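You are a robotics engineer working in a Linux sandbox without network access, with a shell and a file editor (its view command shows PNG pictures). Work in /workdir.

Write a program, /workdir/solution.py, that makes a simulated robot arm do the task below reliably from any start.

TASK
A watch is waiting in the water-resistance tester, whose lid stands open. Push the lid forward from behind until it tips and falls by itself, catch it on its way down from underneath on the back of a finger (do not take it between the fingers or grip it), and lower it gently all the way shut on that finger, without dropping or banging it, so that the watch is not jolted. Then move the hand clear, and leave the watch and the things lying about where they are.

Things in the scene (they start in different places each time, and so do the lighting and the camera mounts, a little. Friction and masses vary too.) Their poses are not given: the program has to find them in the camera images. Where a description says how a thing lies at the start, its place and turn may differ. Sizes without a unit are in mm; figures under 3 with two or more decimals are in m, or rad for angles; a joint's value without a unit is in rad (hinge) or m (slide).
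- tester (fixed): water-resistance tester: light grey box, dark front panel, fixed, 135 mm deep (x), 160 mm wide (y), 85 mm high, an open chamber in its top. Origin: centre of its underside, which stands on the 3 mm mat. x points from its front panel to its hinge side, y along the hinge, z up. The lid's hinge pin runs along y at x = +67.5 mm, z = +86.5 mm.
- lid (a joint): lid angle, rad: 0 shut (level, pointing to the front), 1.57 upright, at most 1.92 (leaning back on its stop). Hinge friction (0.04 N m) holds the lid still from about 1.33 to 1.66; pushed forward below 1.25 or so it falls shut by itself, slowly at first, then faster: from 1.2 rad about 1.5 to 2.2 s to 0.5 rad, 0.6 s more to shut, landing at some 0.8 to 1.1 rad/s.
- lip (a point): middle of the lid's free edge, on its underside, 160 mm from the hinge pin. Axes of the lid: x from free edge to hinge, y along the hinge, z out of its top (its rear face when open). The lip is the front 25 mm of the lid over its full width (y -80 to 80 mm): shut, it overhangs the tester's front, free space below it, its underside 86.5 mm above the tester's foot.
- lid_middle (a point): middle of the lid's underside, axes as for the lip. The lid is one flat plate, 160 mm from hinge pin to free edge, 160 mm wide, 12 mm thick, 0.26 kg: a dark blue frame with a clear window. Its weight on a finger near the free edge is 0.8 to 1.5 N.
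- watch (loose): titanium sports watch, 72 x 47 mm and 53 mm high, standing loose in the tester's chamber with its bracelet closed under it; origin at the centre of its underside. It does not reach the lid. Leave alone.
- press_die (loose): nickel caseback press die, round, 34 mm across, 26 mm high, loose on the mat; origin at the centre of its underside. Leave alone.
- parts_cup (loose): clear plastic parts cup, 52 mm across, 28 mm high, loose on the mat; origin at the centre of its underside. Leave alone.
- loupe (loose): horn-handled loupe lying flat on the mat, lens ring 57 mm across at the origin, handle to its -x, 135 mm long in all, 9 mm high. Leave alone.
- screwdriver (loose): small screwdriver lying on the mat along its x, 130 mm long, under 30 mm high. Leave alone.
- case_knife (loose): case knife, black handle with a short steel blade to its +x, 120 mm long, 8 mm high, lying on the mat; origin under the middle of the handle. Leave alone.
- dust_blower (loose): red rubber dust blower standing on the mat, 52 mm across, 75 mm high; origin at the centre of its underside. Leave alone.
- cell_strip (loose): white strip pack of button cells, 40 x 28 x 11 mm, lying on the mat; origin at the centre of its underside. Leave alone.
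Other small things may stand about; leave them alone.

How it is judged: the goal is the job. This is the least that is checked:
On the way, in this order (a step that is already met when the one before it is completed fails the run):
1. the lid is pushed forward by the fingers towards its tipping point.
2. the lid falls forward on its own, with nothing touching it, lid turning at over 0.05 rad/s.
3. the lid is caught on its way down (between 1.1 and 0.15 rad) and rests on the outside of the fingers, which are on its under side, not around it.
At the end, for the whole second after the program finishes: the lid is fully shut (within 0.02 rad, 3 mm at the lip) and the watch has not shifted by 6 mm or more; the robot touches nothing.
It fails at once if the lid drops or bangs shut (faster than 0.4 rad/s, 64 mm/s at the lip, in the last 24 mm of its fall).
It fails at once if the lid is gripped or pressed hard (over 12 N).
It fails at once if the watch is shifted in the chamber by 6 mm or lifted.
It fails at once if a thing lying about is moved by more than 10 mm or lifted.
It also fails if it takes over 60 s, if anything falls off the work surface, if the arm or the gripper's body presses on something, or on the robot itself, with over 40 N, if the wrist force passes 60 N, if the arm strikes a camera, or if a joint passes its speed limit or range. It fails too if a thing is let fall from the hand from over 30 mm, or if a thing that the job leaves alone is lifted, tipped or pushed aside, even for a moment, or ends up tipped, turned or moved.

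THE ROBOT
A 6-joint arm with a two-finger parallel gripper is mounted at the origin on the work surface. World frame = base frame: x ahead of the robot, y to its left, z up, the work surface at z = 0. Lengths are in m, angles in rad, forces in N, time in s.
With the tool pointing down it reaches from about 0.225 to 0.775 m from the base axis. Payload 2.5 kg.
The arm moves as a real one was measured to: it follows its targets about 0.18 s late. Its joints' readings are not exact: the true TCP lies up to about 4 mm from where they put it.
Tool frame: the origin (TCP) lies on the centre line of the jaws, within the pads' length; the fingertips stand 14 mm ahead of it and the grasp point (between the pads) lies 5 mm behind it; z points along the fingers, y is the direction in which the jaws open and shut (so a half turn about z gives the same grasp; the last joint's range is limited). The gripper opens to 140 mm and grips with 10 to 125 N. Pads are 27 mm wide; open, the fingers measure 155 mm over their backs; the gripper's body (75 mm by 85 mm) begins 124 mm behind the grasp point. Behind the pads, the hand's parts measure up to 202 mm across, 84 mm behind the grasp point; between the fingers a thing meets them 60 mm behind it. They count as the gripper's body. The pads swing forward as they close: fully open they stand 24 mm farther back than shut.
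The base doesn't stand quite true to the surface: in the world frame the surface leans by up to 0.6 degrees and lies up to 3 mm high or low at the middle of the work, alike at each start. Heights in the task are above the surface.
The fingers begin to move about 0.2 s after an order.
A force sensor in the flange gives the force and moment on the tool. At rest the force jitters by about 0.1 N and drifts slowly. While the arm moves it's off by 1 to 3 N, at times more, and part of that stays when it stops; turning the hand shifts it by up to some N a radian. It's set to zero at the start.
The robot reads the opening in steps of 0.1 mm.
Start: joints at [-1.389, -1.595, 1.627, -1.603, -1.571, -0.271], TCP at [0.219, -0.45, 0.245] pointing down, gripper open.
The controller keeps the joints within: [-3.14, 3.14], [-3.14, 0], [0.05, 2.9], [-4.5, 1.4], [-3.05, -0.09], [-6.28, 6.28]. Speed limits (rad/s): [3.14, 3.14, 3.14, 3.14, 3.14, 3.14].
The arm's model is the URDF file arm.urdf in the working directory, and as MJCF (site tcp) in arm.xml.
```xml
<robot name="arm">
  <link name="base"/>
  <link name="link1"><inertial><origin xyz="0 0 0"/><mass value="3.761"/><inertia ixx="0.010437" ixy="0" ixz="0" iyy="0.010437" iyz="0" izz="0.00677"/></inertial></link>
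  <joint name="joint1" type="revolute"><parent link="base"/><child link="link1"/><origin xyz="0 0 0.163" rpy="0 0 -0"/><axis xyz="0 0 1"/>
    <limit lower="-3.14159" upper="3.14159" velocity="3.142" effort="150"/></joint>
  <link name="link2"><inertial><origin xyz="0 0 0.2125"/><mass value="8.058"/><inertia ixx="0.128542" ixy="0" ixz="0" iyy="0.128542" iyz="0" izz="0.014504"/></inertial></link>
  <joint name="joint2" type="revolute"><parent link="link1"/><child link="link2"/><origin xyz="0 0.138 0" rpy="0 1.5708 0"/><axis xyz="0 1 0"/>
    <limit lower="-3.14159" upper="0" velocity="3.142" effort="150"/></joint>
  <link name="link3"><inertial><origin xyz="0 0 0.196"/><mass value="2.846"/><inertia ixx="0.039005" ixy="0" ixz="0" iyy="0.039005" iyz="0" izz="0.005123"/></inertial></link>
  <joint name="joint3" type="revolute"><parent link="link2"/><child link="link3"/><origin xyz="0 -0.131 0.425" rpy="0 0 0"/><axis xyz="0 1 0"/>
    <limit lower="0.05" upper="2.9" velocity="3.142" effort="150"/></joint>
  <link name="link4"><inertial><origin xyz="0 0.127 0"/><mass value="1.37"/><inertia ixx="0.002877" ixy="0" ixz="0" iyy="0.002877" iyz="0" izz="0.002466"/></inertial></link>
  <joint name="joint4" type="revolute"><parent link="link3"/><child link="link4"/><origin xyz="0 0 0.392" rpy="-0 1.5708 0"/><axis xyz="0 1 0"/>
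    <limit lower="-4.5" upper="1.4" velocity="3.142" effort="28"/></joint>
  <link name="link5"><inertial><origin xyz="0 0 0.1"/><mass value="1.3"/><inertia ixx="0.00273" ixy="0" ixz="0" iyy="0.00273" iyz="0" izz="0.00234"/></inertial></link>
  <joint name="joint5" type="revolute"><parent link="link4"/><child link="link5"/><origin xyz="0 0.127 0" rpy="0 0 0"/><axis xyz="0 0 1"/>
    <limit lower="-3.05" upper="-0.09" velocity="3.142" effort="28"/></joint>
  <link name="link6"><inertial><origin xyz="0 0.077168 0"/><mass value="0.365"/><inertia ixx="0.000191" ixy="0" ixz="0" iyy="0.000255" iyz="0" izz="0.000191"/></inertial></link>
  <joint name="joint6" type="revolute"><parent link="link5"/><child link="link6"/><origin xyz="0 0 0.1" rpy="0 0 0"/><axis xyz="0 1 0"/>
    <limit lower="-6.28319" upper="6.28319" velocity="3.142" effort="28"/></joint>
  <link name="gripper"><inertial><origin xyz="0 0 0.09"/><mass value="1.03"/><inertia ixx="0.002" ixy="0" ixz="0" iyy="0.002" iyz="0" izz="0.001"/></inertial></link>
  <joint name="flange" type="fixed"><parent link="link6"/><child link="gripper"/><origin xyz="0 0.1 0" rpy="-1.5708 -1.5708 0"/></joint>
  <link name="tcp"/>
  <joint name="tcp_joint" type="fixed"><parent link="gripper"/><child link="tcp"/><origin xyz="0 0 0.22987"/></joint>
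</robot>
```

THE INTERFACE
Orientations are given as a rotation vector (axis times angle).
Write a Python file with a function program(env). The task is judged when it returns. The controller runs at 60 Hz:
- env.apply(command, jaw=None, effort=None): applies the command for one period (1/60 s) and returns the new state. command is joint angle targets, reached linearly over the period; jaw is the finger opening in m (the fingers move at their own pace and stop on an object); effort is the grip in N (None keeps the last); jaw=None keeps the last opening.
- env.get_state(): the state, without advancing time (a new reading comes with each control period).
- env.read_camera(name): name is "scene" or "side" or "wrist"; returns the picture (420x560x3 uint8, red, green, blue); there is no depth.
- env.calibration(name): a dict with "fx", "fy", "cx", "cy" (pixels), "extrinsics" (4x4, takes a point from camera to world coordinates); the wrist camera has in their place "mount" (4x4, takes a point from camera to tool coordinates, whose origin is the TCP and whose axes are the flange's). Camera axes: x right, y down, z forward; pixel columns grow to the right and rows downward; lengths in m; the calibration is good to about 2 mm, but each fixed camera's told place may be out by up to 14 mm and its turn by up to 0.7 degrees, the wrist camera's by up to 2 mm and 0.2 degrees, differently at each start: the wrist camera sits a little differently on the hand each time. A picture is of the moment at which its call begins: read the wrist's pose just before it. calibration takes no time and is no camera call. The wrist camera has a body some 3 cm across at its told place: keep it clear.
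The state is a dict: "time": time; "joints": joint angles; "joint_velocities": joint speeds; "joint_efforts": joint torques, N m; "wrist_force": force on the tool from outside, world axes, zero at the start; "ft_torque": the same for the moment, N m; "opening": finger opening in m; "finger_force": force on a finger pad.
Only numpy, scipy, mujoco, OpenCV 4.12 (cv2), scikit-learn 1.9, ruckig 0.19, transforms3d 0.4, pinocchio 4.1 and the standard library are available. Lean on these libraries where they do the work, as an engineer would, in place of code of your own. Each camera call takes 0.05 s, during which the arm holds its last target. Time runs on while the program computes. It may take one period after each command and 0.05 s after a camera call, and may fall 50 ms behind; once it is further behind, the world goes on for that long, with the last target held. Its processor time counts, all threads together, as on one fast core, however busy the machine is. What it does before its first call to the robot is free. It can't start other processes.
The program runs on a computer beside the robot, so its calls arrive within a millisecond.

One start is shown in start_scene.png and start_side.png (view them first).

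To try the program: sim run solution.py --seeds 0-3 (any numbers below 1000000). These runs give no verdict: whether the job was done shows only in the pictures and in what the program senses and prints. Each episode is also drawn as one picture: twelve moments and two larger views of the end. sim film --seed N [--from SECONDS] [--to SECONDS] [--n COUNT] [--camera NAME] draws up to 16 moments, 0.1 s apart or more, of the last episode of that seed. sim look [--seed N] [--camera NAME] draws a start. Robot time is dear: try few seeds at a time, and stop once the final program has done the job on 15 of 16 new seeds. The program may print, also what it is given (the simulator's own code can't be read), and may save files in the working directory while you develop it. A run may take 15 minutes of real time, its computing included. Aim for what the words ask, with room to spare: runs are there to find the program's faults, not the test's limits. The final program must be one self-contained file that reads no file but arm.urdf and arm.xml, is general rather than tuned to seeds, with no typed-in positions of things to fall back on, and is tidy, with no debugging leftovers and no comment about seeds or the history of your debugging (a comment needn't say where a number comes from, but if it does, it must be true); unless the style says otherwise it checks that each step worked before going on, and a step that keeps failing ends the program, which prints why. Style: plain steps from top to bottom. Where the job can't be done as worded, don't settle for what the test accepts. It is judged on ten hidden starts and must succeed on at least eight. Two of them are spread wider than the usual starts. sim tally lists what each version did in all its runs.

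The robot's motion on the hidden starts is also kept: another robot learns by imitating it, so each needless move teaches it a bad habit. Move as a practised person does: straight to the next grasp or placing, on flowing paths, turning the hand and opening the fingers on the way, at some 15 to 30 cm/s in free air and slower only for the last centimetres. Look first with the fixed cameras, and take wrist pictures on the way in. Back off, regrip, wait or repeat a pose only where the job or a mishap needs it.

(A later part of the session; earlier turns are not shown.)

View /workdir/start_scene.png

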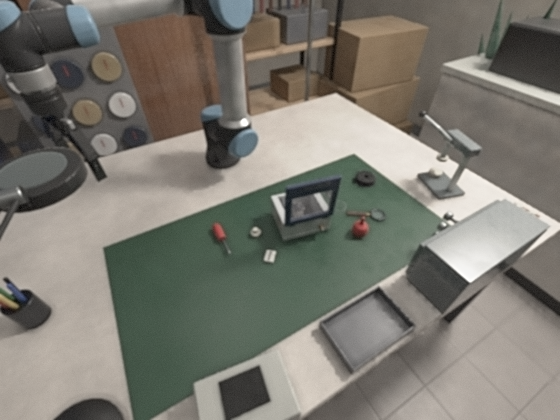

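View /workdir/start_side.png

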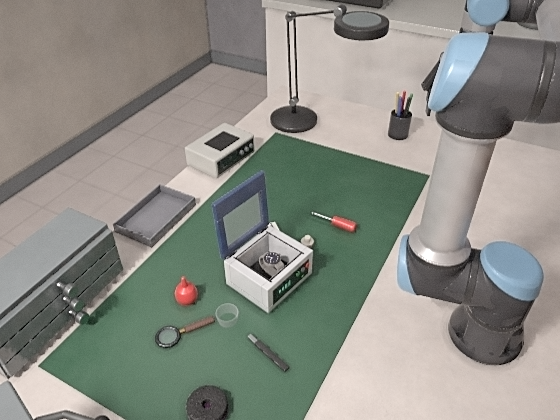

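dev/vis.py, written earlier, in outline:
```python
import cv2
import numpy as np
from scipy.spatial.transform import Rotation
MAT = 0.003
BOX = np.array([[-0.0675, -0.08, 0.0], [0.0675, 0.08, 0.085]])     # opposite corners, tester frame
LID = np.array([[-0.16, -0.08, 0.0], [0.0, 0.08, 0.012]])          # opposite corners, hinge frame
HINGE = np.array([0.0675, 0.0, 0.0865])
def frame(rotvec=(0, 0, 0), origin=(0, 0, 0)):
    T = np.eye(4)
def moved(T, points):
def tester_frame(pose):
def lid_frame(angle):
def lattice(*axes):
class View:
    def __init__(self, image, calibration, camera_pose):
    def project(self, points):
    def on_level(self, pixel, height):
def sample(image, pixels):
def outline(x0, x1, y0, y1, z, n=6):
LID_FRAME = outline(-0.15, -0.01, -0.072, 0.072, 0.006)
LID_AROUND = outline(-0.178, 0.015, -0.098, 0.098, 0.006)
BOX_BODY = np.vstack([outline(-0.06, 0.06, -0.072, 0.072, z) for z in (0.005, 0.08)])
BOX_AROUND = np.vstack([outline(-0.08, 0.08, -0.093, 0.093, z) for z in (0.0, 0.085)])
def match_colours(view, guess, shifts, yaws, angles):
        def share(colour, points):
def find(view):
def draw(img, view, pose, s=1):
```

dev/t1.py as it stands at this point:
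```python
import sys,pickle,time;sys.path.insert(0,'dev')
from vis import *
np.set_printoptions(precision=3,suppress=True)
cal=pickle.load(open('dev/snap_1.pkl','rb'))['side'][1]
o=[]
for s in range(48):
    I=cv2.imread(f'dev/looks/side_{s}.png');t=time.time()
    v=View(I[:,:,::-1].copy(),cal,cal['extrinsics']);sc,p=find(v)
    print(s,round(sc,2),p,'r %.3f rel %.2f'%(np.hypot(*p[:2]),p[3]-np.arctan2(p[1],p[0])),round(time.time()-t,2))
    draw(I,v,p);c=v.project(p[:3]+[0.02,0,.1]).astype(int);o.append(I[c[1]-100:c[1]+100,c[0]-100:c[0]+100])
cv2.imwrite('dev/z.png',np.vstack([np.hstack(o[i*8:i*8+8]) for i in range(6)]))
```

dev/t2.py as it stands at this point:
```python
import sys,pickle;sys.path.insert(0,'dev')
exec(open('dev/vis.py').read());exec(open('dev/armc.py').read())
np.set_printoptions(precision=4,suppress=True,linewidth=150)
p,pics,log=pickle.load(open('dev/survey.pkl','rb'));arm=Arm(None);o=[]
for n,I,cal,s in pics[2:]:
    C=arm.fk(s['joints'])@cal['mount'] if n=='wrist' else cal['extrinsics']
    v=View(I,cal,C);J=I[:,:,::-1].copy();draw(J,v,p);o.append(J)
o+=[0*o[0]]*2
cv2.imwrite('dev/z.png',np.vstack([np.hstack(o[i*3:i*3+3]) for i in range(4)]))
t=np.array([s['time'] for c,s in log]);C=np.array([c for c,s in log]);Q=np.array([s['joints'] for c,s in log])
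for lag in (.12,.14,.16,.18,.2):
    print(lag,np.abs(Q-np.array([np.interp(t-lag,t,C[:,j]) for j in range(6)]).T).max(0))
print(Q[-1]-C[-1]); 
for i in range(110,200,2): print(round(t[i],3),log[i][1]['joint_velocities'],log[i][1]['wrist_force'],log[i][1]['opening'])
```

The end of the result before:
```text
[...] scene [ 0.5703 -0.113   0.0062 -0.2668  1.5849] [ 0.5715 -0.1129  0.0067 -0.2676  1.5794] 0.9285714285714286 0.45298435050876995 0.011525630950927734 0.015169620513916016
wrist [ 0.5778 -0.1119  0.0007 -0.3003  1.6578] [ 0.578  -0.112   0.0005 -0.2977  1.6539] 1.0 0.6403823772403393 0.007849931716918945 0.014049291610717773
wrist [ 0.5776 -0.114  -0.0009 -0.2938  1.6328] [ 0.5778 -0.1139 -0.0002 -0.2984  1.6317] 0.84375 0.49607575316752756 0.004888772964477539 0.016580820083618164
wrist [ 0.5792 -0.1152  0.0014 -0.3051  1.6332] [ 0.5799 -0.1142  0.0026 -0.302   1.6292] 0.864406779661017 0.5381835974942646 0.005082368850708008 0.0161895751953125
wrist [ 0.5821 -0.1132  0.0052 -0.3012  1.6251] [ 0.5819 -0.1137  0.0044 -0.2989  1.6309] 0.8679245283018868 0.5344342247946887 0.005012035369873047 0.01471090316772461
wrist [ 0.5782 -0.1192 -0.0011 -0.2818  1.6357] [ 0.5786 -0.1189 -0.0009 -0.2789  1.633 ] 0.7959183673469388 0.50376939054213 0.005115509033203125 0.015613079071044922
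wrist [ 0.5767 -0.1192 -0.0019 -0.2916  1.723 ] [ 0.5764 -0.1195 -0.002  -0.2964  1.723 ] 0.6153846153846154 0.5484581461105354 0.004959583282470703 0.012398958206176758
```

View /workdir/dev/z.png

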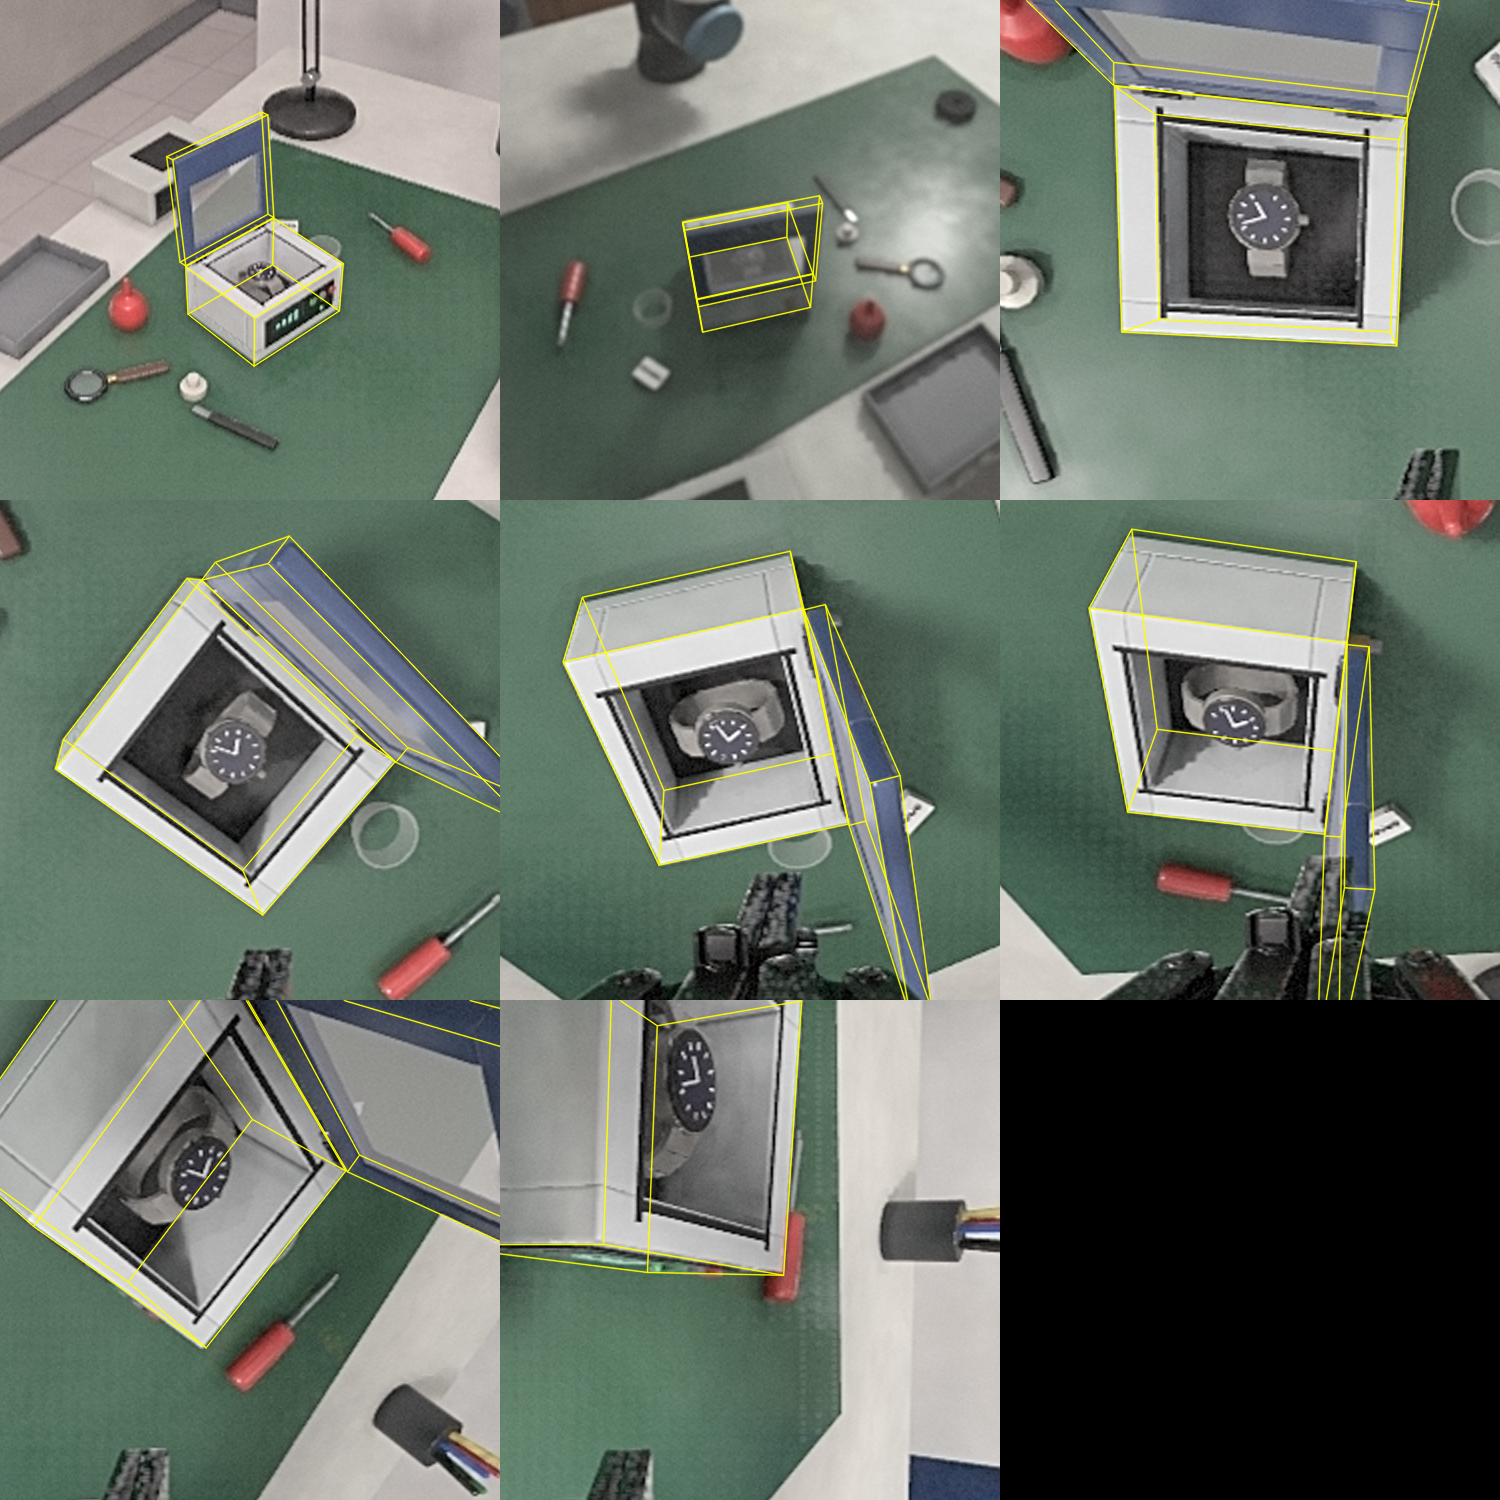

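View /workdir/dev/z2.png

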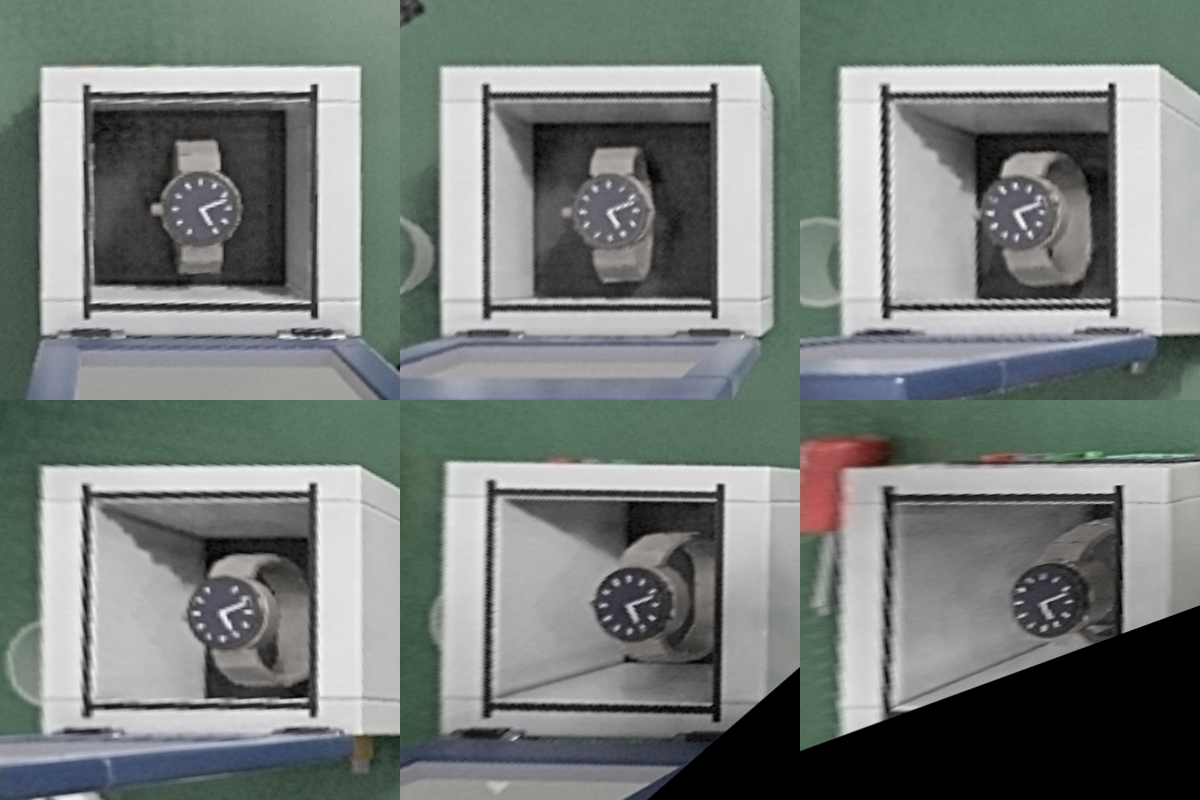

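```bash
cd /workdir; cat > solution.py <<'E'
"""Tip the lid of the water-resistance tester, catch it on the back of a finger and lower it shut.

The shut fingers reach in from the tester's left and work at the lid's free corner on that side,
the hand rolling with the lid so that the back of a finger always faces it.
A tester pose is (x, y, z, yaw, lid angle); hand poses are given in the tester's frame.
"""
import cv2
import mujoco
import numpy as np
from scipy.interpolate import CubicSpline

DT = 1 / 60
CAMERA_TIME = 0.05

# The tester. A box is two opposite corners: BOX in the tester's frame, LID in the lid's, from the hinge.
MAT = 0.003
BOX = np.array([[-0.0675, -0.08, 0.0], [0.0675, 0.08, 0.085]])
LID = np.array([[-0.16, -0.08, 0.0], [0.0, 0.08, 0.012]])
HINGE = np.array([0.0675, 0.0, 0.0865])
SEAL = np.array([[0.055, 0.0585, 0.086], [-0.055, 0.0585, 0.086],       # outer rim of the black seal
                 [-0.055, -0.0585, 0.086], [0.055, -0.0585, 0.086]])

# The shut fingers: their end in the tool frame, and their outline in the wrist picture.
TIP, HALF_WIDTH, HALF_THICKNESS = 0.014, 0.0135, 0.0075
FINGERS_IN_PICTURE = np.array([(0, 365), (165, 265), (203, 245), (230, 215), (270, 215),
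                               (305, 262), (495, 420), (0, 420)])

# The job, in lid angles.
RELEASE = 1.19
CATCH = 0.70
SLOW_ZONE = 0.25
BELOW_SHUT = -0.06


class Failure(Exception):
    """A step did not work."""


# ---------------------------------------------------------------- geometry

def frame(rotvec=(0, 0, 0), origin=(0, 0, 0)):
    T = np.eye(4)
    T[:3, :3] = cv2.Rodrigues(np.array(rotvec, float))[0]
    T[:3, 3] = origin
    return T


def moved(T, points):
    return points @ T[:3, :3].T + T[:3, 3]


def tester_frame(pose):
    return frame((0, 0, pose[3]), pose[:3])


def lid_frame(angle):
    return frame((0, angle, 0), HINGE)


def lattice(*axes):
    return np.stack(np.meshgrid(*axes, indexing="ij"), -1).reshape(-1, len(axes))


def outline(x0, x1, y0, y1, z):
    """Points round a level rectangle."""
    xs, ys = np.linspace(x0, x1, 5), np.linspace(y0, y1, 5)
    return np.vstack([lattice(xs, [y0, y1], [z]), lattice([x0, x1], ys[1:-1], [z])])


def box_edges(box):
    corners = lattice(*box.T)
    return [(corners[i], corners[i | k]) for i in range(8) for k in (1, 2, 4) if not i & k]


def pieces(edges):
    """Cuts edges into pieces of about 3 cm, with five points each."""
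    counts = [max(1, round(np.linalg.norm(b - a) / 0.03)) for a, b in edges]
    return np.vstack([np.linspace(a, b, 5 * n + 2)[1:-1].reshape(n, 5, 3) for (a, b), n in zip(edges, counts)])


def hidden_by(box, T, eye, points):
    """Which points the box, placed by T, hides from the eye."""
    inverse = np.linalg.inv(T)
    eye = moved(inverse, eye)
    ray = moved(inverse, points) - eye + 1e-12
    a, b = (box[0] + 2e-4 - eye) / ray, (box[1] - 2e-4 - eye) / ray
    enter, leave = np.minimum(a, b).max(-1), np.maximum(a, b).min(-1)
    return (enter < leave) & (enter < 1)


# ---------------------------------------------------------------- seeing

ON_LID = outline(-0.15, -0.01, -0.072, 0.072, 0.006)
OFF_LID = outline(-0.178, 0.015, -0.098, 0.098, 0.006)
ON_BOX = np.vstack([outline(-0.06, 0.06, -0.072, 0.072, z) for z in (0.005, 0.08)])
OFF_BOX = np.vstack([outline(-0.08, 0.08, -0.093, 0.093, z) for z in (0.0, 0.085)])
SEAL_EDGES = pieces(list(zip(SEAL, np.roll(SEAL, -1, 0))))
BODY_EDGES = np.vstack([SEAL_EDGES, pieces(box_edges(BOX))])
LID_EDGES = pieces(box_edges(LID))


class View:
    """A picture, with the pose of the camera that took it."""

    def __init__(self, image, calibration, camera_pose, blocked=None):
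        self.log = cv2.log(cv2.GaussianBlur(image, (0, 0), 0.7).astype(np.float32) + 8)
        r, g, b = cv2.split(cv2.blur(self.log, (3, 3)))
        self.blue = np.clip((b - 0.3 * r - 0.7 * g) / 0.2, 0, 1)
        self.green = np.clip((g - 0.5 * (r + b)) / 0.2, 0, 1)
        self.clear = np.ones(image.shape[:2], np.float32)
        if blocked is not None:
            cv2.fillPoly(self.clear, [blocked], 0)
        self.pose = np.array(camera_pose)
        self.focal = np.array([calibration["fx"], calibration["fy"]])
        self.centre = np.array([calibration["cx"], calibration["cy"]])

    def project(self, points):
        p = (points - self.pose[:3, 3]) @ self.pose[:3, :3]
        return p[..., :2] / np.maximum(p[..., 2:], 0.01) * self.focal + self.centre


def sample(image, pixels):
    return cv2.remap(image, pixels.astype(np.float32), None, cv2.INTER_LINEAR)


def colour_match(view, places, yaw, angle):
    """How well each place fits a grey box on the green mat with a blue lid on it."""
    def share(colour, points):
        return sample(colour, view.project(moved(frame((0, 0, yaw)), points) + places[:, None])).mean(1)

    lid = lid_frame(angle)
    return (share(view.green, OFF_BOX) - share(view.green, ON_BOX)
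            + share(view.blue, moved(lid, ON_LID)) - share(view.blue, moved(lid, OFF_LID)))


def edge_points(pose):
    T = tester_frame(pose)
    return np.vstack([moved(T, BODY_EDGES), moved(T @ lid_frame(pose[4]), LID_EDGES)])


def edge_evidence(view, pose, reach):
    """For each visible piece of edge: the picture's edge strength at each pixel across it, up to
    `reach` pixels away, and how far the piece moves across itself with each figure of the pose."""
    T, eye, points = tester_frame(pose), view.pose[:3, 3], edge_points(pose)
    pixels = view.project(points)
    hidden = hidden_by(BOX, T, eye, points) | hidden_by(LID, T @ lid_frame(pose[4]), eye, points)
    seen = np.flatnonzero(~(hidden | (sample(view.clear, pixels) < 1)).any(1))
    if len(seen) < 8:
        raise Failure("the tester is out of the camera's view")
    pixels = pixels[seen]
    along = pixels[:, -1] - pixels[:, 0]
    normal = along[:, ::-1] * [1, -1] / np.linalg.norm(along, axis=1, keepdims=True)
    steps = np.arange(-reach - 1, reach + 2.0)
    grid = pixels[:, :, None] + steps[:, None] * normal[:, None, None]
    grid = np.clip(grid, 0, np.array(view.clear.shape[::-1]) - 1)
    profile = sample(view.log, grid.reshape(-1, len(steps), 2)).reshape(len(seen), 5, -1, 3).mean(1)
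    change = profile[:, 2:] - profile[:, :-2]
    grey = change.mean(-1)
    contrast = np.hypot(grey, 2.5 * np.linalg.norm(change - grey[..., None], axis=-1))
    contrast[(seen < len(SEAL_EDGES))[:, None] & (grey > 0)] = 0       # the seal is dark on the inside
    nudged = np.array([edge_points(pose + 1e-4 * e)[seen, 2] for e in np.eye(5)])
    slope = ((view.project(nudged) - pixels[:, 2]) * normal).sum(-1).T / 1e-4
    return contrast / (contrast + 0.25), slope


def search_edges(view, pose, spread, reach):
    """Random search, narrowing in rounds, for the nearby pose whose edges lie best on the picture's."""
    strength, slope = edge_evidence(view, pose, reach)
    rng = np.random.default_rng(0)
    best = np.zeros((1, 5))
    for scale in (1, 0.5, 0.25, 0.12):
        blurred = cv2.GaussianBlur(strength, (0, 1), max(0.7, reach * scale / 8))
        tries = best[rng.integers(len(best), size=800)] + rng.normal(size=(800, 5)) * spread * scale
        cells = np.dstack(np.broadcast_arrays(tries @ slope.T + reach, np.arange(len(slope))))
        best = tries[np.argsort(-sample(blurred, cells).mean(1))[:12]]
    return pose + best[0]


def snap_edges(view, pose, spread):
    """Robust least squares onto the nearest edges; also gives the share of the edges that were found."""
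    start, steps = pose, np.arange(-3, 4)
    for width in (2.5, 1.5, 1.5):
        strength, slope = edge_evidence(view, pose, 4)
        before, middle, after = strength[:, :-2], strength[:, 1:-1], strength[:, 2:]
        merit = middle * (middle >= np.maximum(before, after)) * np.exp(-0.5 * (steps / width) ** 2)
        peak = np.arange(len(slope)), merit.argmax(1)
        a, b, c, weight = before[peak], middle[peak], after[peak], merit[peak]
        miss = steps[peak[1]] + np.clip(0.5 * (a - c) / np.minimum(a + c - 2 * b, -1e-6), -0.5, 0.5)
        step = np.zeros(5)
        for _ in range(4):
            w = weight / (1 + (miss - slope @ step) ** 2)
            step = np.linalg.solve(slope.T * w @ slope + np.diag(spread ** -2.0),
                                   slope.T @ (w * miss) + (start - pose) / spread ** 2)
        pose = pose + step
    return pose, np.mean((weight > 0.2) & (np.abs(miss) < 1.2))


def fit(view, pose, spread):
    """Fits the tester to the picture, from a pose that is out by about `spread` in each figure."""
    spread = np.array(spread)
    pixels_per_metre = view.focal[0] / np.linalg.norm(view.pose[:3, 3] - pose[:3])
    reach = int(2.5 * pixels_per_metre * max(spread[0], 0.1 * spread[4])) + 4
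    pose = search_edges(view, pose, spread, reach)
    pose = search_edges(view, pose, spread / 3, reach // 3 + 3)
    return snap_edges(view, pose, spread / 3)


def find_tester(view):
    """Searches the arm's work area by colour, then fits the best few places by their edges."""
    places = lattice(np.arange(0.33, 0.72, 0.015), np.arange(-0.36, 0.37, 0.015), [MAT])
    yaws = np.arange(-0.9, 0.91, 0.15)
    scores = np.array([colour_match(view, places, yaw, 1.62) for yaw in yaws])
    fits = []
    for i in np.argsort(-scores.max(1))[:5]:
        pose, found = fit(view, np.array([*places[scores[i].argmax()], yaws[i], 1.62]),
                          (0.008, 0.008, 0.001, 0.06, 0.12))
        colours = colour_match(view, pose[None, :3], pose[3], pose[4])[0]
        fits.append((found + 0.5 * colours, pose))
    return max(fits, key=lambda f: f[0])
E
cat > dev/t1.py <<'E'
import sys,pickle,time;sys.path[:0]=['dev','.']
from vis import draw
from solution import *
np.set_printoptions(precision=3,suppress=True)
n=sys.argv[1]
cal=pickle.load(open('dev/snap_1.pkl','rb'))[n][1]
o=[]
for s in range(48):
    I=cv2.imread(f'dev/looks/{n}_{s}.png');t=time.time()
    v=View(I[:,:,::-1].copy(),cal,cal['extrinsics']);sc,p=find_tester(v)
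    print(s,round(sc,2),p,'r %.3f rel %.2f'%(np.hypot(*p[:2]),p[3]-np.arctan2(p[1],p[0])),round(time.time()-t,2))
    I=cv2.resize(I,None,fx=1.5,fy=1.5);draw(I,v,p,1.5);c=np.clip(v.project(p[:3]+[0.02,0,.1])*1.5,120,[720,510]).astype(int);o.append(I[c[1]-120:c[1]+120,c[0]-110:c[0]+110])
cv2.imwrite(f'dev/z_{n}.png',np.vstack([np.hstack(o[i*8:i*8+8]) for i in range(6)]))
E
export OMP_NUM_THREADS=1; python3 dev/t1.py side > dev/a; python3 dev/t1.py scene > dev/b; paste dev/a dev/b
```

View /workdir/dev/z_side.png

```text
0 1.38 [ 0.571 -0.093 -0.    -0.291  1.649] r 0.578 rel -0.13 0.24	0 1.22 [ 0.57  -0.109  0.003 -0.304  1.584] r 0.580 rel -0.11 0.23
1 1.33 [0.553 0.069 0.002 0.226 1.535] r 0.557 rel 0.10 0.22	1 0.99 [ 0.56   0.065 -0.     0.179  1.479] r 0.563 rel 0.06 0.21
2 1.31 [ 0.533  0.003 -0.001 -0.221  1.606] r 0.533 rel -0.23 0.22	2 1.21 [ 0.524  0.006  0.004 -0.267  1.579] r 0.524 rel -0.28 0.21
3 1.3 [ 0.57   0.154 -0.     0.248  1.54 ] r 0.590 rel -0.02 0.22	3 1.3 [0.552 0.152 0.006 0.205 1.562] r 0.572 rel -0.06 0.21
4 1.37 [ 0.602 -0.083  0.002  0.012  1.542] r 0.608 rel 0.15 0.22	4 1.12 [ 0.594 -0.131  0.001 -0.099  1.52 ] r 0.608 rel 0.12 0.21
5 1.37 [ 0.456  0.158 -0.002 -0.025  1.617] r 0.483 rel -0.36 0.22	5 1.13 [ 0.453  0.143  0.002 -0.08   1.628] r 0.475 rel -0.38 0.22
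6 1.37 [ 0.538  0.158 -0.001  0.258  1.596] r 0.561 rel -0.03 0.22	6 1.0 [0.535 0.117 0.003 0.279 1.611] r 0.548 rel 0.06 0.21
7 1.41 [0.569 0.03  0.005 0.27  1.614] r 0.569 rel 0.22 0.22	7 1.08 [0.543 0.057 0.005 0.278 1.56 ] r 0.546 rel 0.17 0.21
8 1.24 [ 0.486  0.04   0.003 -0.011  1.487] r 0.487 rel -0.09 0.21	8 1.27 [ 0.525  0.029  0.001 -0.092  1.432] r 0.526 rel -0.15 0.2
9 1.3 [0.482 0.032 0.    0.06  1.606] r 0.483 rel -0.01 0.21	9 1.16 [0.492 0.005 0.003 0.032 1.612] r 0.493 rel 0.02 0.21
10 1.19 [ 0.52  -0.043  0.002  0.135  1.471] r 0.522 rel 0.22 0.21	10 0.93 [ 0.508 -0.075  0.006  0.103  1.5  ] r 0.513 rel 0.25 0.21
11 1.24 [ 0.45  -0.086  0.003 -0.234  1.509] r 0.458 rel -0.05 0.21	11 1.24 [ 0.424 -0.067  0.001 -0.351  1.523] r 0.429 rel -0.19 0.2
12 1.23 [ 0.511  0.072  0.002 -0.135  1.524] r 0.516 rel -0.28 0.22	12 1.31 [ 0.523  0.103  0.001 -0.21   1.558] r 0.533 rel -0.40 0.21
13 1.28 [ 0.594  0.115  0.001 -0.136  1.452] r 0.605 rel -0.33 0.21	13 1.2 [ 0.618  0.097 -0.    -0.154  1.478] r 0.625 rel -0.31 0.21
14 1.22 [ 0.484 -0.06  -0.002  0.237  1.592] r 0.487 rel 0.36 0.21	14 1.21 [ 0.471 -0.101  0.006  0.2    1.6  ] r 0.482 rel 0.41 0.21
15 1.13 [ 0.538  0.082  0.001 -0.257  1.522] r 0.544 rel -0.41 0.21	15 1.38 [ 0.547  0.064  0.005 -0.225  1.557] r 0.551 rel -0.34 0.2
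16 1.23 [ 0.588 -0.063  0.004  0.34   1.553] r 0.592 rel 0.45 0.21	16 1.35 [ 0.563 -0.075  0.003  0.289  1.472] r 0.568 rel 0.42 0.21
17 1.37 [ 0.544 -0.04   0.     0.265  1.519] r 0.545 rel 0.34 0.21	17 1.12 [ 0.552 -0.045  0.002  0.257  1.478] r 0.554 rel 0.34 0.21
18 1.32 [ 0.488 -0.022 -0.001 -0.001  1.6  ] r 0.488 rel 0.04 0.22	18 1.01 [ 0.501 -0.021  0.006 -0.08   1.554] r 0.501 rel -0.04 0.2
19 1.38 [ 0.629  0.151 -0.    -0.003  1.503] r 0.647 rel -0.24 0.22	19 1.24 [ 0.625  0.137  0.002 -0.035  1.495] r 0.640 rel -0.25 0.21
20 1.35 [ 0.566 -0.089  0.004  0.038  1.633] r 0.573 rel 0.19 0.21	20 1.35 [ 0.536 -0.088  0.002  0.069  1.541] r 0.543 rel 0.23 0.21
21 1.24 [ 0.44  -0.015 -0.001 -0.16   1.566] r 0.441 rel -0.13 0.22	21 1.3 [ 0.436 -0.055  0.003 -0.183  1.603] r 0.440 rel -0.06 0.2
22 1.23 [ 0.586 -0.027 -0.     0.142  1.56 ] r 0.587 rel 0.19 0.21	22 1.26 [ 0.601 -0.031  0.001  0.057  1.568] r 0.602 rel 0.11 0.22
23 1.3 [ 0.582  0.098  0.003 -0.189  1.585] r 0.590 rel -0.36 0.21	23 1.41 [ 0.596  0.123  0.005 -0.291  1.57 ] r 0.609 rel -0.49 0.2
24 1.37 [ 0.479 -0.102  0.005  0.059  1.592] r 0.490 rel 0.27 0.21	24 1.29 [ 0.462 -0.092  0.004  0.021  1.571] r 0.471 rel 0.22 0.2
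25 1.09 [ 0.482 -0.054  0.002 -0.025  1.499] r 0.485 rel 0.09 0.21	25 1.51 [ 0.503 -0.043  0.004 -0.13   1.494] r 0.505 rel -0.04 0.2
26 1.22 [ 0.599 -0.101 -0.     0.19   1.626] r 0.607 rel 0.36 0.22	26 1.05 [ 0.631 -0.11   0.004  0.128  1.576] r 0.641 rel 0.30 0.21
27 1.41 [0.539 0.182 0.004 0.098 1.547] r 0.569 rel -0.23 0.21	27 1.37 [0.565 0.201 0.002 0.03  1.516] r 0.600 rel -0.31 0.21
28 1.22 [ 0.503  0.224  0.003 -0.285  1.477] r 0.550 rel -0.70 0.22	28 1.3 [ 0.509  0.212  0.004 -0.277  1.425] r 0.551 rel -0.67 0.2
29 1.36 [0.548 0.105 0.001 0.293 1.636] r 0.558 rel 0.10 0.22	29 1.28 [0.573 0.115 0.002 0.242 1.621] r 0.584 rel 0.04 0.22
30 1.29 [0.496 0.153 0.    0.165 1.562] r 0.519 rel -0.14 0.21	30 1.25 [0.541 0.143 0.001 0.119 1.502] r 0.559 rel -0.14 0.21
31 1.37 [ 0.467 -0.    -0.001  0.001  1.559] r 0.467 rel 0.00 0.22	31 0.99 [ 0.472 -0.011  0.004  0.011  1.46 ] r 0.472 rel 0.03 0.21
32 1.36 [0.606 0.139 0.001 0.259 1.49 ] r 0.622 rel 0.03 0.22	32 1.04 [0.576 0.141 0.004 0.266 1.462] r 0.593 rel 0.03 0.21
33 1.43 [ 0.621  0.066  0.003 -0.138  1.569] r 0.625 rel -0.24 0.22	33 0.89 [ 0.596  0.084  0.002 -0.154  1.554] r 0.602 rel -0.29 0.21
34 1.03 [0.525 0.079 0.003 0.172 1.586] r 0.530 rel 0.02 0.22	34 1.18 [0.479 0.061 0.005 0.107 1.564] r 0.483 rel -0.02 0.21
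35 1.22 [0.556 0.031 0.    0.289 1.484] r 0.557 rel 0.23 0.22	35 1.18 [ 0.57  -0.01   0.004  0.261  1.471] r 0.570 rel 0.28 0.21
36 1.28 [ 0.47  -0.097  0.003 -0.006  1.59 ] r 0.480 rel 0.20 0.22	36 1.34 [ 0.494 -0.125  0.004 -0.07   1.475] r 0.510 rel 0.18 0.24
37 1.29 [ 0.517 -0.044  0.001  0.153  1.534] r 0.519 rel 0.24 0.22	37 1.06 [ 0.516 -0.075  0.001  0.107  1.523] r 0.521 rel 0.25 0.25
38 1.11 [ 0.57  -0.09   0.001  0.293  1.547] r 0.577 rel 0.45 0.22	38 1.26 [ 0.56  -0.063  0.007  0.241  1.493] r 0.564 rel 0.35 0.2
39 1.05 [ 0.448  0.068  0.001 -0.063  1.583] r 0.453 rel -0.21 0.21	39 1.07 [ 0.473  0.054  0.003 -0.064  1.496] r 0.476 rel -0.18 0.2
40 1.36 [ 0.584  0.069  0.    -0.24   1.574] r 0.588 rel -0.36 0.21	40 1.13 [ 0.588  0.063  0.004 -0.297  1.577] r 0.592 rel -0.40 0.2
41 1.17 [0.517 0.035 0.001 0.205 1.609] r 0.518 rel 0.14 0.22	41 1.19 [0.538 0.027 0.002 0.207 1.628] r 0.539 rel 0.16 0.2
42 0.9 [0.574 0.086 0.001 0.197 1.425] r 0.581 rel 0.05 0.22	42 1.08 [0.574 0.079 0.007 0.19  1.54 ] r 0.580 rel 0.05 0.2
43 1.35 [ 0.577 -0.051  0.002  0.238  1.607] r 0.579 rel 0.33 0.22	43 0.83 [ 0.586 -0.058  0.001  0.199  1.54 ] r 0.589 rel 0.30 0.21
44 1.21 [ 0.504 -0.015  0.005  0.326  1.536] r 0.505 rel 0.36 0.21	44 1.32 [ 0.509 -0.017  0.002  0.208  1.497] r 0.510 rel 0.24 0.2
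45 1.31 [ 0.557 -0.036  0.001 -0.175  1.582] r 0.558 rel -0.11 0.22	45 1.08 [ 0.56  -0.049  0.001 -0.201  1.53 ] r 0.562 rel -0.11 0.2
46 1.34 [ 0.533 -0.103  0.     0.135  1.675] r 0.543 rel 0.33 0.22	46 0.75 [ 0.508 -0.103  0.004  0.038  1.658] r 0.519 rel 0.24 0.2
47 1.46 [0.548 0.059 0.001 0.135 1.528] r 0.551 rel 0.03 0.22	47 1.38 [0.571 0.029 0.003 0.087 1.525] r 0.572 rel 0.04 0.2
```

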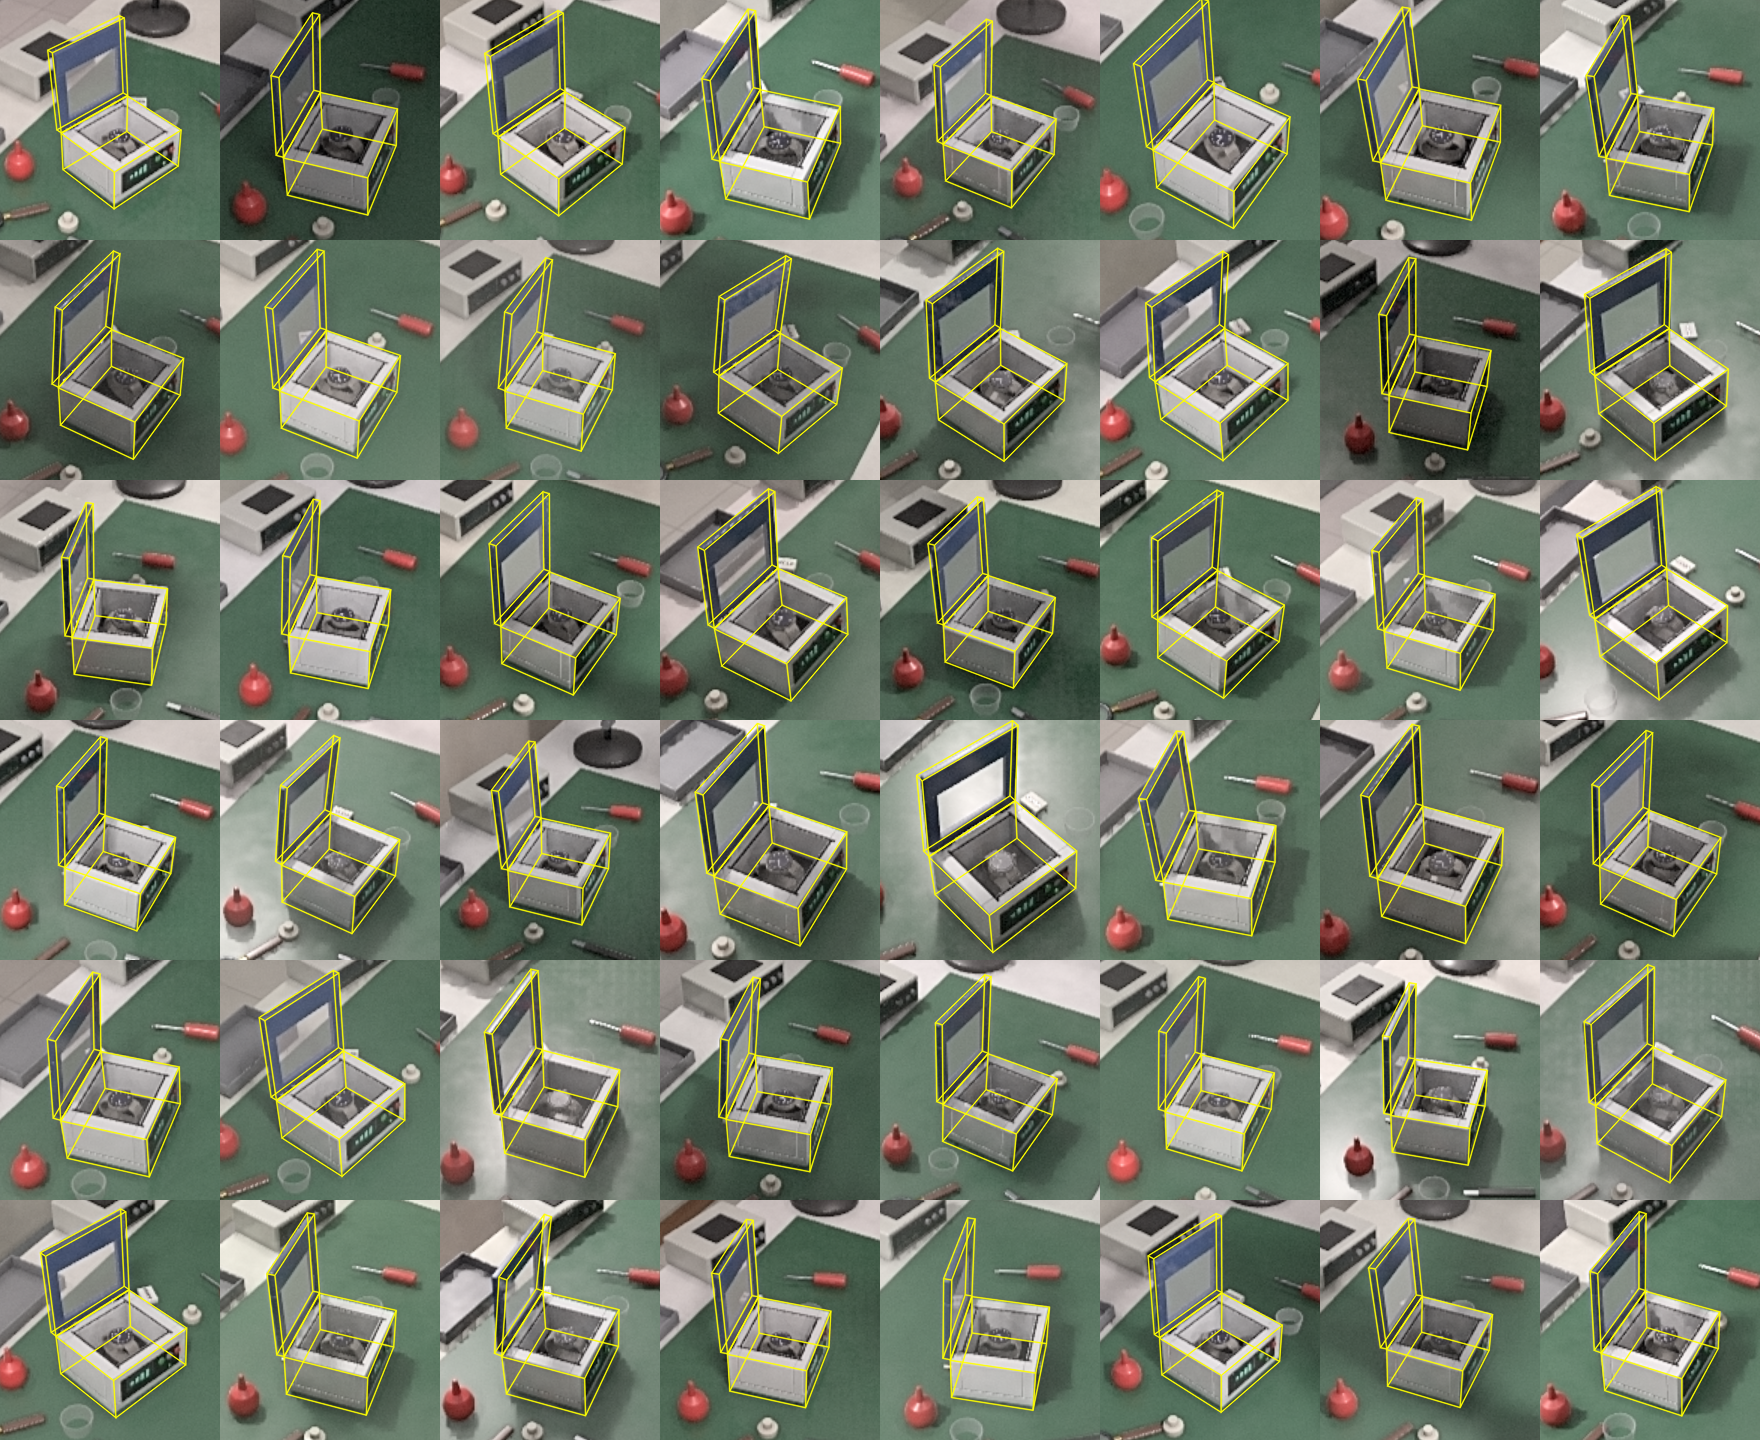

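```bash
cd /workdir; cat >> solution.py <<'E'


def lid_angle(view, pose, low, high):
    """The lid's angle, searched between two bounds, with the tester's place known."""
    T, angles = tester_frame(pose), np.arange(low, high, 0.02)
    lids = [T @ lid_frame(angle) for angle in angles]
    on, off = (sample(view.blue, view.project(np.array([moved(L, points) for L in lids]))).mean(1)
               for points in (ON_LID, OFF_LID))
    guess = np.array([*pose[:4], angles[np.argmax(on - off)]])
    return fit(view, guess, (0.002, 0.002, 0.002, 0.01, 0.04))


# ---------------------------------------------------------------- hand poses

def hand_turn(angle):
    """Fingers pointing across the tester and down, the back of one square to a lid at this angle."""
    tilt = np.interp(angle, [0.0, CATCH, RELEASE, 1.9], [0.55, 0.62, 0.80, 1.15])
    z = np.array([0, -np.cos(tilt), -np.sin(tilt)])
    y = np.cross([-np.cos(angle), 0, np.sin(angle)], z)
    y /= np.linalg.norm(y)
    T = np.eye(4)
    T[:3, :3] = np.column_stack([np.cross(y, z), y, z])
    return T


def hand_touching(angle, on_hand, on_lid):
    """The hand pose that brings a point of the hand to a point of a lid at this angle."""
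    T = hand_turn(angle)
    T[:3, 3] = moved(lid_frame(angle), np.array(on_lid)) - T[:3, :3] @ on_hand
    return T


def pushing(angle):
    """The fingertip on the lid's rear face, just inside its corner."""
    return hand_touching(angle, (0, -HALF_THICKNESS, TIP), (-0.146, 0.066, LID[1, 2]))


def carrying(angle):
    """The lid's side edge lying across the back of the upper finger, at the lip."""
    return hand_touching(angle, (0, HALF_THICKNESS, TIP - 0.028), (-0.157 + 0.012 * np.sin(angle), LID[1, 1], 0))


def drawn_back(hand, distance):
    return hand @ frame(origin=(0, 0, -distance))


def shifted(hand, offset):
    return frame(origin=offset) @ hand
E
cat > dev/t4.py <<'E'
import sys,pickle,time;sys.path[:0]=['dev','.']
from solution import *
exec(open('dev/armc.py').read())
np.set_printoptions(precision=3,suppress=True,linewidth=150)
p,pics,log=pickle.load(open('dev/survey.pkl','rb'));arm=Arm(None)
c=pics[1][2];v=View(pics[1][1],c,c['extrinsics'])
def ray(u,w): 
    r=v.pose[:3,:3]@np.append((np.array([u,w])-v.centre)/v.focal,1);return v.pose[:3,3],r
for u,w in [(438,185),(420,176),(460,195),(445,172)]:
    o,r=ray(u,w);print('press base',o-r*o[2]/r[2])
for u,w in [(420,112),(460,138),(477,148)]:
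    o,r=ray(u,w);print([o+r*(z-o[2])/r[2] for z in (.1,.15,.2,.25)])
cv2.imwrite('dev/z.png',cv2.resize(pics[1][1][90:300,380:560,::-1],None,fx=4,fy=4,interpolation=cv2.INTER_CUBIC))
q0=np.array([0,-1.2,1.3,-1.3,-2.1,0])
for P in [(.62,.18,-.3),(.62,-.12,-.3),(.62,.18,.3),(.44,-.12,.3),(.44,.18,-.3),(.66,.23,-.45),(.66,-.16,-.45),(.40,-.16,.45),(.40,0,.45),(.4,.23,.45),(.66,.23,.45)]:
    T=tester_frame([P[0],P[1],.003,P[2]]);q=q0;print(P)
    for H in (drawn_back(pushing(1.85),.03),pushing(1.8),drawn_back(pushing(1.19),.035),carrying(.7),carrying(-.06)):
        try: q=arm.ik(T@H,q);print('  ',q,arm.data.xpos[6],arm.data.xpos[4])
        except RuntimeError: print('   fail')
p=np.array([.579,-.114,.002,-.3,1.63])
for n,I,cal,s in pics[2:6]+pics[8:10]:
    v=View(I,cal,arm.fk(s['joints'])@cal['mount'],FINGERS_IN_PICTURE);t=time.time();print(fit(v,p+[.015,-.015,0,.05,-.05],(.012,.012,.003,.05,.06)),time.time()-t)
E
python3 dev/t4.py
```

View /workdir/dev/z.png

```text
press base [0.592 0.693 0.   ]
press base [0.515 0.676 0.   ]
press base [0.674 0.718 0.   ]
press base [0.55  0.791 0.   ]
[array([0.243, 0.94 , 0.1  ]), array([0.304, 0.844, 0.15 ]), array([0.364, 0.747, 0.2  ]), array([0.424, 0.651, 0.25 ])]
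[array([0.49 , 0.902, 0.1  ]), array([0.531, 0.809, 0.15 ]), array([0.572, 0.715, 0.2  ]), array([0.614, 0.621, 0.25 ])]
[array([0.574, 0.896, 0.1  ]), array([0.608, 0.803, 0.15 ]), array([0.643, 0.709, 0.2  ]), array([0.678, 0.616, 0.25 ])]
(0.62, 0.18, -0.3)
   fail
   fail
   fail
   [ 0.501 -0.396  0.117 -0.504 -2.173  0.457] [0.672 0.52  0.364] [0.671 0.375 0.435]
   [ 0.545 -0.487  0.605 -0.804 -2.172  1.188] [0.639 0.544 0.239] [0.65  0.402 0.316]
(0.62, -0.12, -0.3)
   [-0.088 -0.648  0.247 -1.07  -2.006 -1.923] [0.808 0.063 0.562] [ 0.698 -0.054  0.572]
   [-0.093 -0.752  0.518 -1.233 -2.03  -1.816] [0.8   0.06  0.534] [ 0.689 -0.058  0.544]
   [ 0.066 -0.873  0.749 -1.113 -2.279 -0.559] [0.746 0.184 0.504] [0.66  0.051 0.537]
   [ 0.126 -0.998  1.271 -1.319 -2.405  0.063] [0.672 0.221 0.364] [0.602 0.084 0.414]
   [ 0.167 -0.926  1.475 -1.486 -2.436  0.819] [0.639 0.244 0.239] [0.581 0.105 0.298]
(0.62, 0.18, 0.3)
   [ 0.409 -0.725  0.407 -1.201 -2.013 -2.037] [0.672 0.438 0.562] [0.631 0.281 0.567]
   [ 0.403 -0.796  0.61  -1.333 -2.038 -1.931] [0.667 0.43  0.534] [0.625 0.274 0.539]
   [ 0.557 -0.954  0.908 -1.283 -2.31  -0.699] [0.553 0.502 0.504] [0.537 0.343 0.528]
   [ 0.607 -1.067  1.41  -1.513 -2.459 -0.101] [0.471 0.49  0.364] [0.468 0.334 0.403]
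   [ 0.645 -0.987  1.616 -1.696 -2.502  0.653] [0.43  0.491 0.239] [0.436 0.337 0.287]
(0.44, -0.12, 0.3)
   [ 0.007 -1.562  1.663 -1.809 -1.996 -2.48 ] [0.492 0.138 0.562] [0.394 0.01  0.548]
   [-0.008 -1.567  1.745 -1.901 -2.017 -2.389] [0.487 0.13  0.534] [0.387 0.004 0.519]
   [ 0.175 -1.758  1.986 -1.92  -2.334 -1.223] [0.373 0.202 0.504] [0.297 0.059 0.492]
   [ 0.184 -1.8    2.423 -2.355 -2.512 -0.799] [0.291 0.19  0.364] [0.217 0.047 0.348]
   [ 0.212 -1.488  2.665 -2.889 -2.585 -0.116] [0.25  0.191 0.239] [0.18  0.046 0.225]
(0.44, 0.18, -0.3)
   [ 0.339 -0.995  0.816 -1.114 -1.924 -1.469] [0.628 0.363 0.562] [0.58  0.212 0.59 ]
   [ 0.337 -1.032  0.942 -1.187 -1.943 -1.353] [0.62  0.36  0.534] [0.572 0.208 0.563]
   [ 0.526 -0.898  0.728 -0.78  -2.063 -0.063] [0.566 0.484 0.504] [0.56  0.333 0.562]
   [ 0.625 -0.94   1.112 -0.902 -2.082  0.557] [0.492 0.521 0.364] [0.512 0.379 0.439]
   [ 0.681 -0.844  1.269 -1.06  -2.065  1.285] [0.459 0.544 0.239] [0.493 0.408 0.319]
(0.66, 0.23, -0.45)
   fail
   fail
   fail
   fail
   fail
(0.66, -0.16, -0.45)
   fail
   fail
   fail
   [ 0.046 -0.797  0.919 -1.105 -2.369  0.148] [0.762 0.169 0.364] [0.685 0.038 0.42 ]
   [ 0.085 -0.757  1.156 -1.276 -2.394  0.899] [0.733 0.197 0.239] [0.667 0.064 0.303]
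(0.4, -0.16, 0.45)
   [-0.077 -1.769  1.873 -1.911 -1.952 -2.731] [0.413 0.102 0.562] [ 0.306 -0.017  0.539]
   [-0.098 -1.77   1.953 -2.013 -1.968 -2.647] [0.409 0.094 0.534] [ 0.301 -0.023  0.508]
   [ 0.049 -2.023  2.22  -2.131 -2.267 -1.583] [0.285 0.148 0.504] [0.198 0.017 0.468]
   [-0.046 -2.066  2.687 -2.781 -2.368 -1.351] [0.206 0.125 0.364] [0.117 0.002 0.309]
   [-0.093 -1.195  2.967 -4.044 -2.389 -0.806] [0.166 0.119 0.239] [ 0.078 -0.     0.174]
(0.4, 0, 0.45)
   [ 0.289 -1.618  1.702 -1.732 -2.01  -2.336] [0.413 0.262 0.562] [0.353 0.112 0.555]
   [ 0.274 -1.627  1.786 -1.819 -2.033 -2.243] [0.409 0.254 0.534] [0.348 0.105 0.525]
   [ 0.499 -1.778  1.958 -1.704 -2.34  -0.981] [0.285 0.308 0.504] [0.259 0.149 0.509]
   [ 0.553 -1.845  2.362 -1.945 -2.514 -0.425] [0.206 0.285 0.364] [0.188 0.125 0.378]
   [ 0.609 -1.624  2.595 -2.289 -2.571  0.349] [0.166 0.279 0.239] [0.159 0.12  0.264]
(0.4, 0.23, 0.45)
   [ 0.663 -1.243  1.225 -1.453 -2.005 -1.922] [0.413 0.492 0.562] [0.412 0.331 0.572]
   [ 0.656 -1.262  1.323 -1.528 -2.03  -1.816] [0.409 0.484 0.534] [0.408 0.323 0.544]
   [ 0.861 -1.308  1.393 -1.286 -2.263 -0.503] [0.285 0.538 0.504] [0.321 0.385 0.54 ]
   [ 0.946 -1.344  1.757 -1.396 -2.369  0.149] [0.206 0.515 0.364] [0.26  0.373 0.42 ]
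   [ 1.003 -1.217  1.935 -1.58  -2.382  0.919] [0.166 0.509 0.239] [0.232 0.377 0.304]
(0.66, 0.23, 0.45)
   fail
   [ 0.463 -0.637  0.329 -1.256 -2.041 -2.031] [0.669 0.484 0.534] [0.637 0.326 0.535]
   [ 0.603 -0.9    0.843 -1.366 -2.33  -0.838] [0.545 0.538 0.504] [0.536 0.377 0.519]
   [ 0.641 -1.033  1.393 -1.672 -2.497 -0.28 ] [0.466 0.515 0.364] [0.464 0.355 0.39 ]
   [ 0.671 -0.958  1.611 -1.881 -2.553  0.457] [0.426 0.509 0.239] [0.431 0.351 0.272]
(array([ 0.578, -0.112, -0.001, -0.297,  1.656]), np.float64(1.0)) 0.03147292137145996
(array([ 0.578, -0.114,  0.   , -0.297,  1.63 ]), np.float64(0.8625)) 0.03470873832702637
(array([ 0.58 , -0.115,  0.002, -0.301,  1.629]), np.float64(0.8918918918918919)) 0.03342747688293457
(array([ 0.582, -0.114,  0.004, -0.298,  1.632]), np.float64(0.8985507246376812)) 0.03185701370239258
(array([ 0.579, -0.115,  0.001, -0.288,  1.618]), np.float64(0.84375)) 0.03219795227050781
(array([ 0.58 , -0.11 ,  0.002, -0.282,  1.528]), np.float64(0.8)) 0.026691913604736328
```

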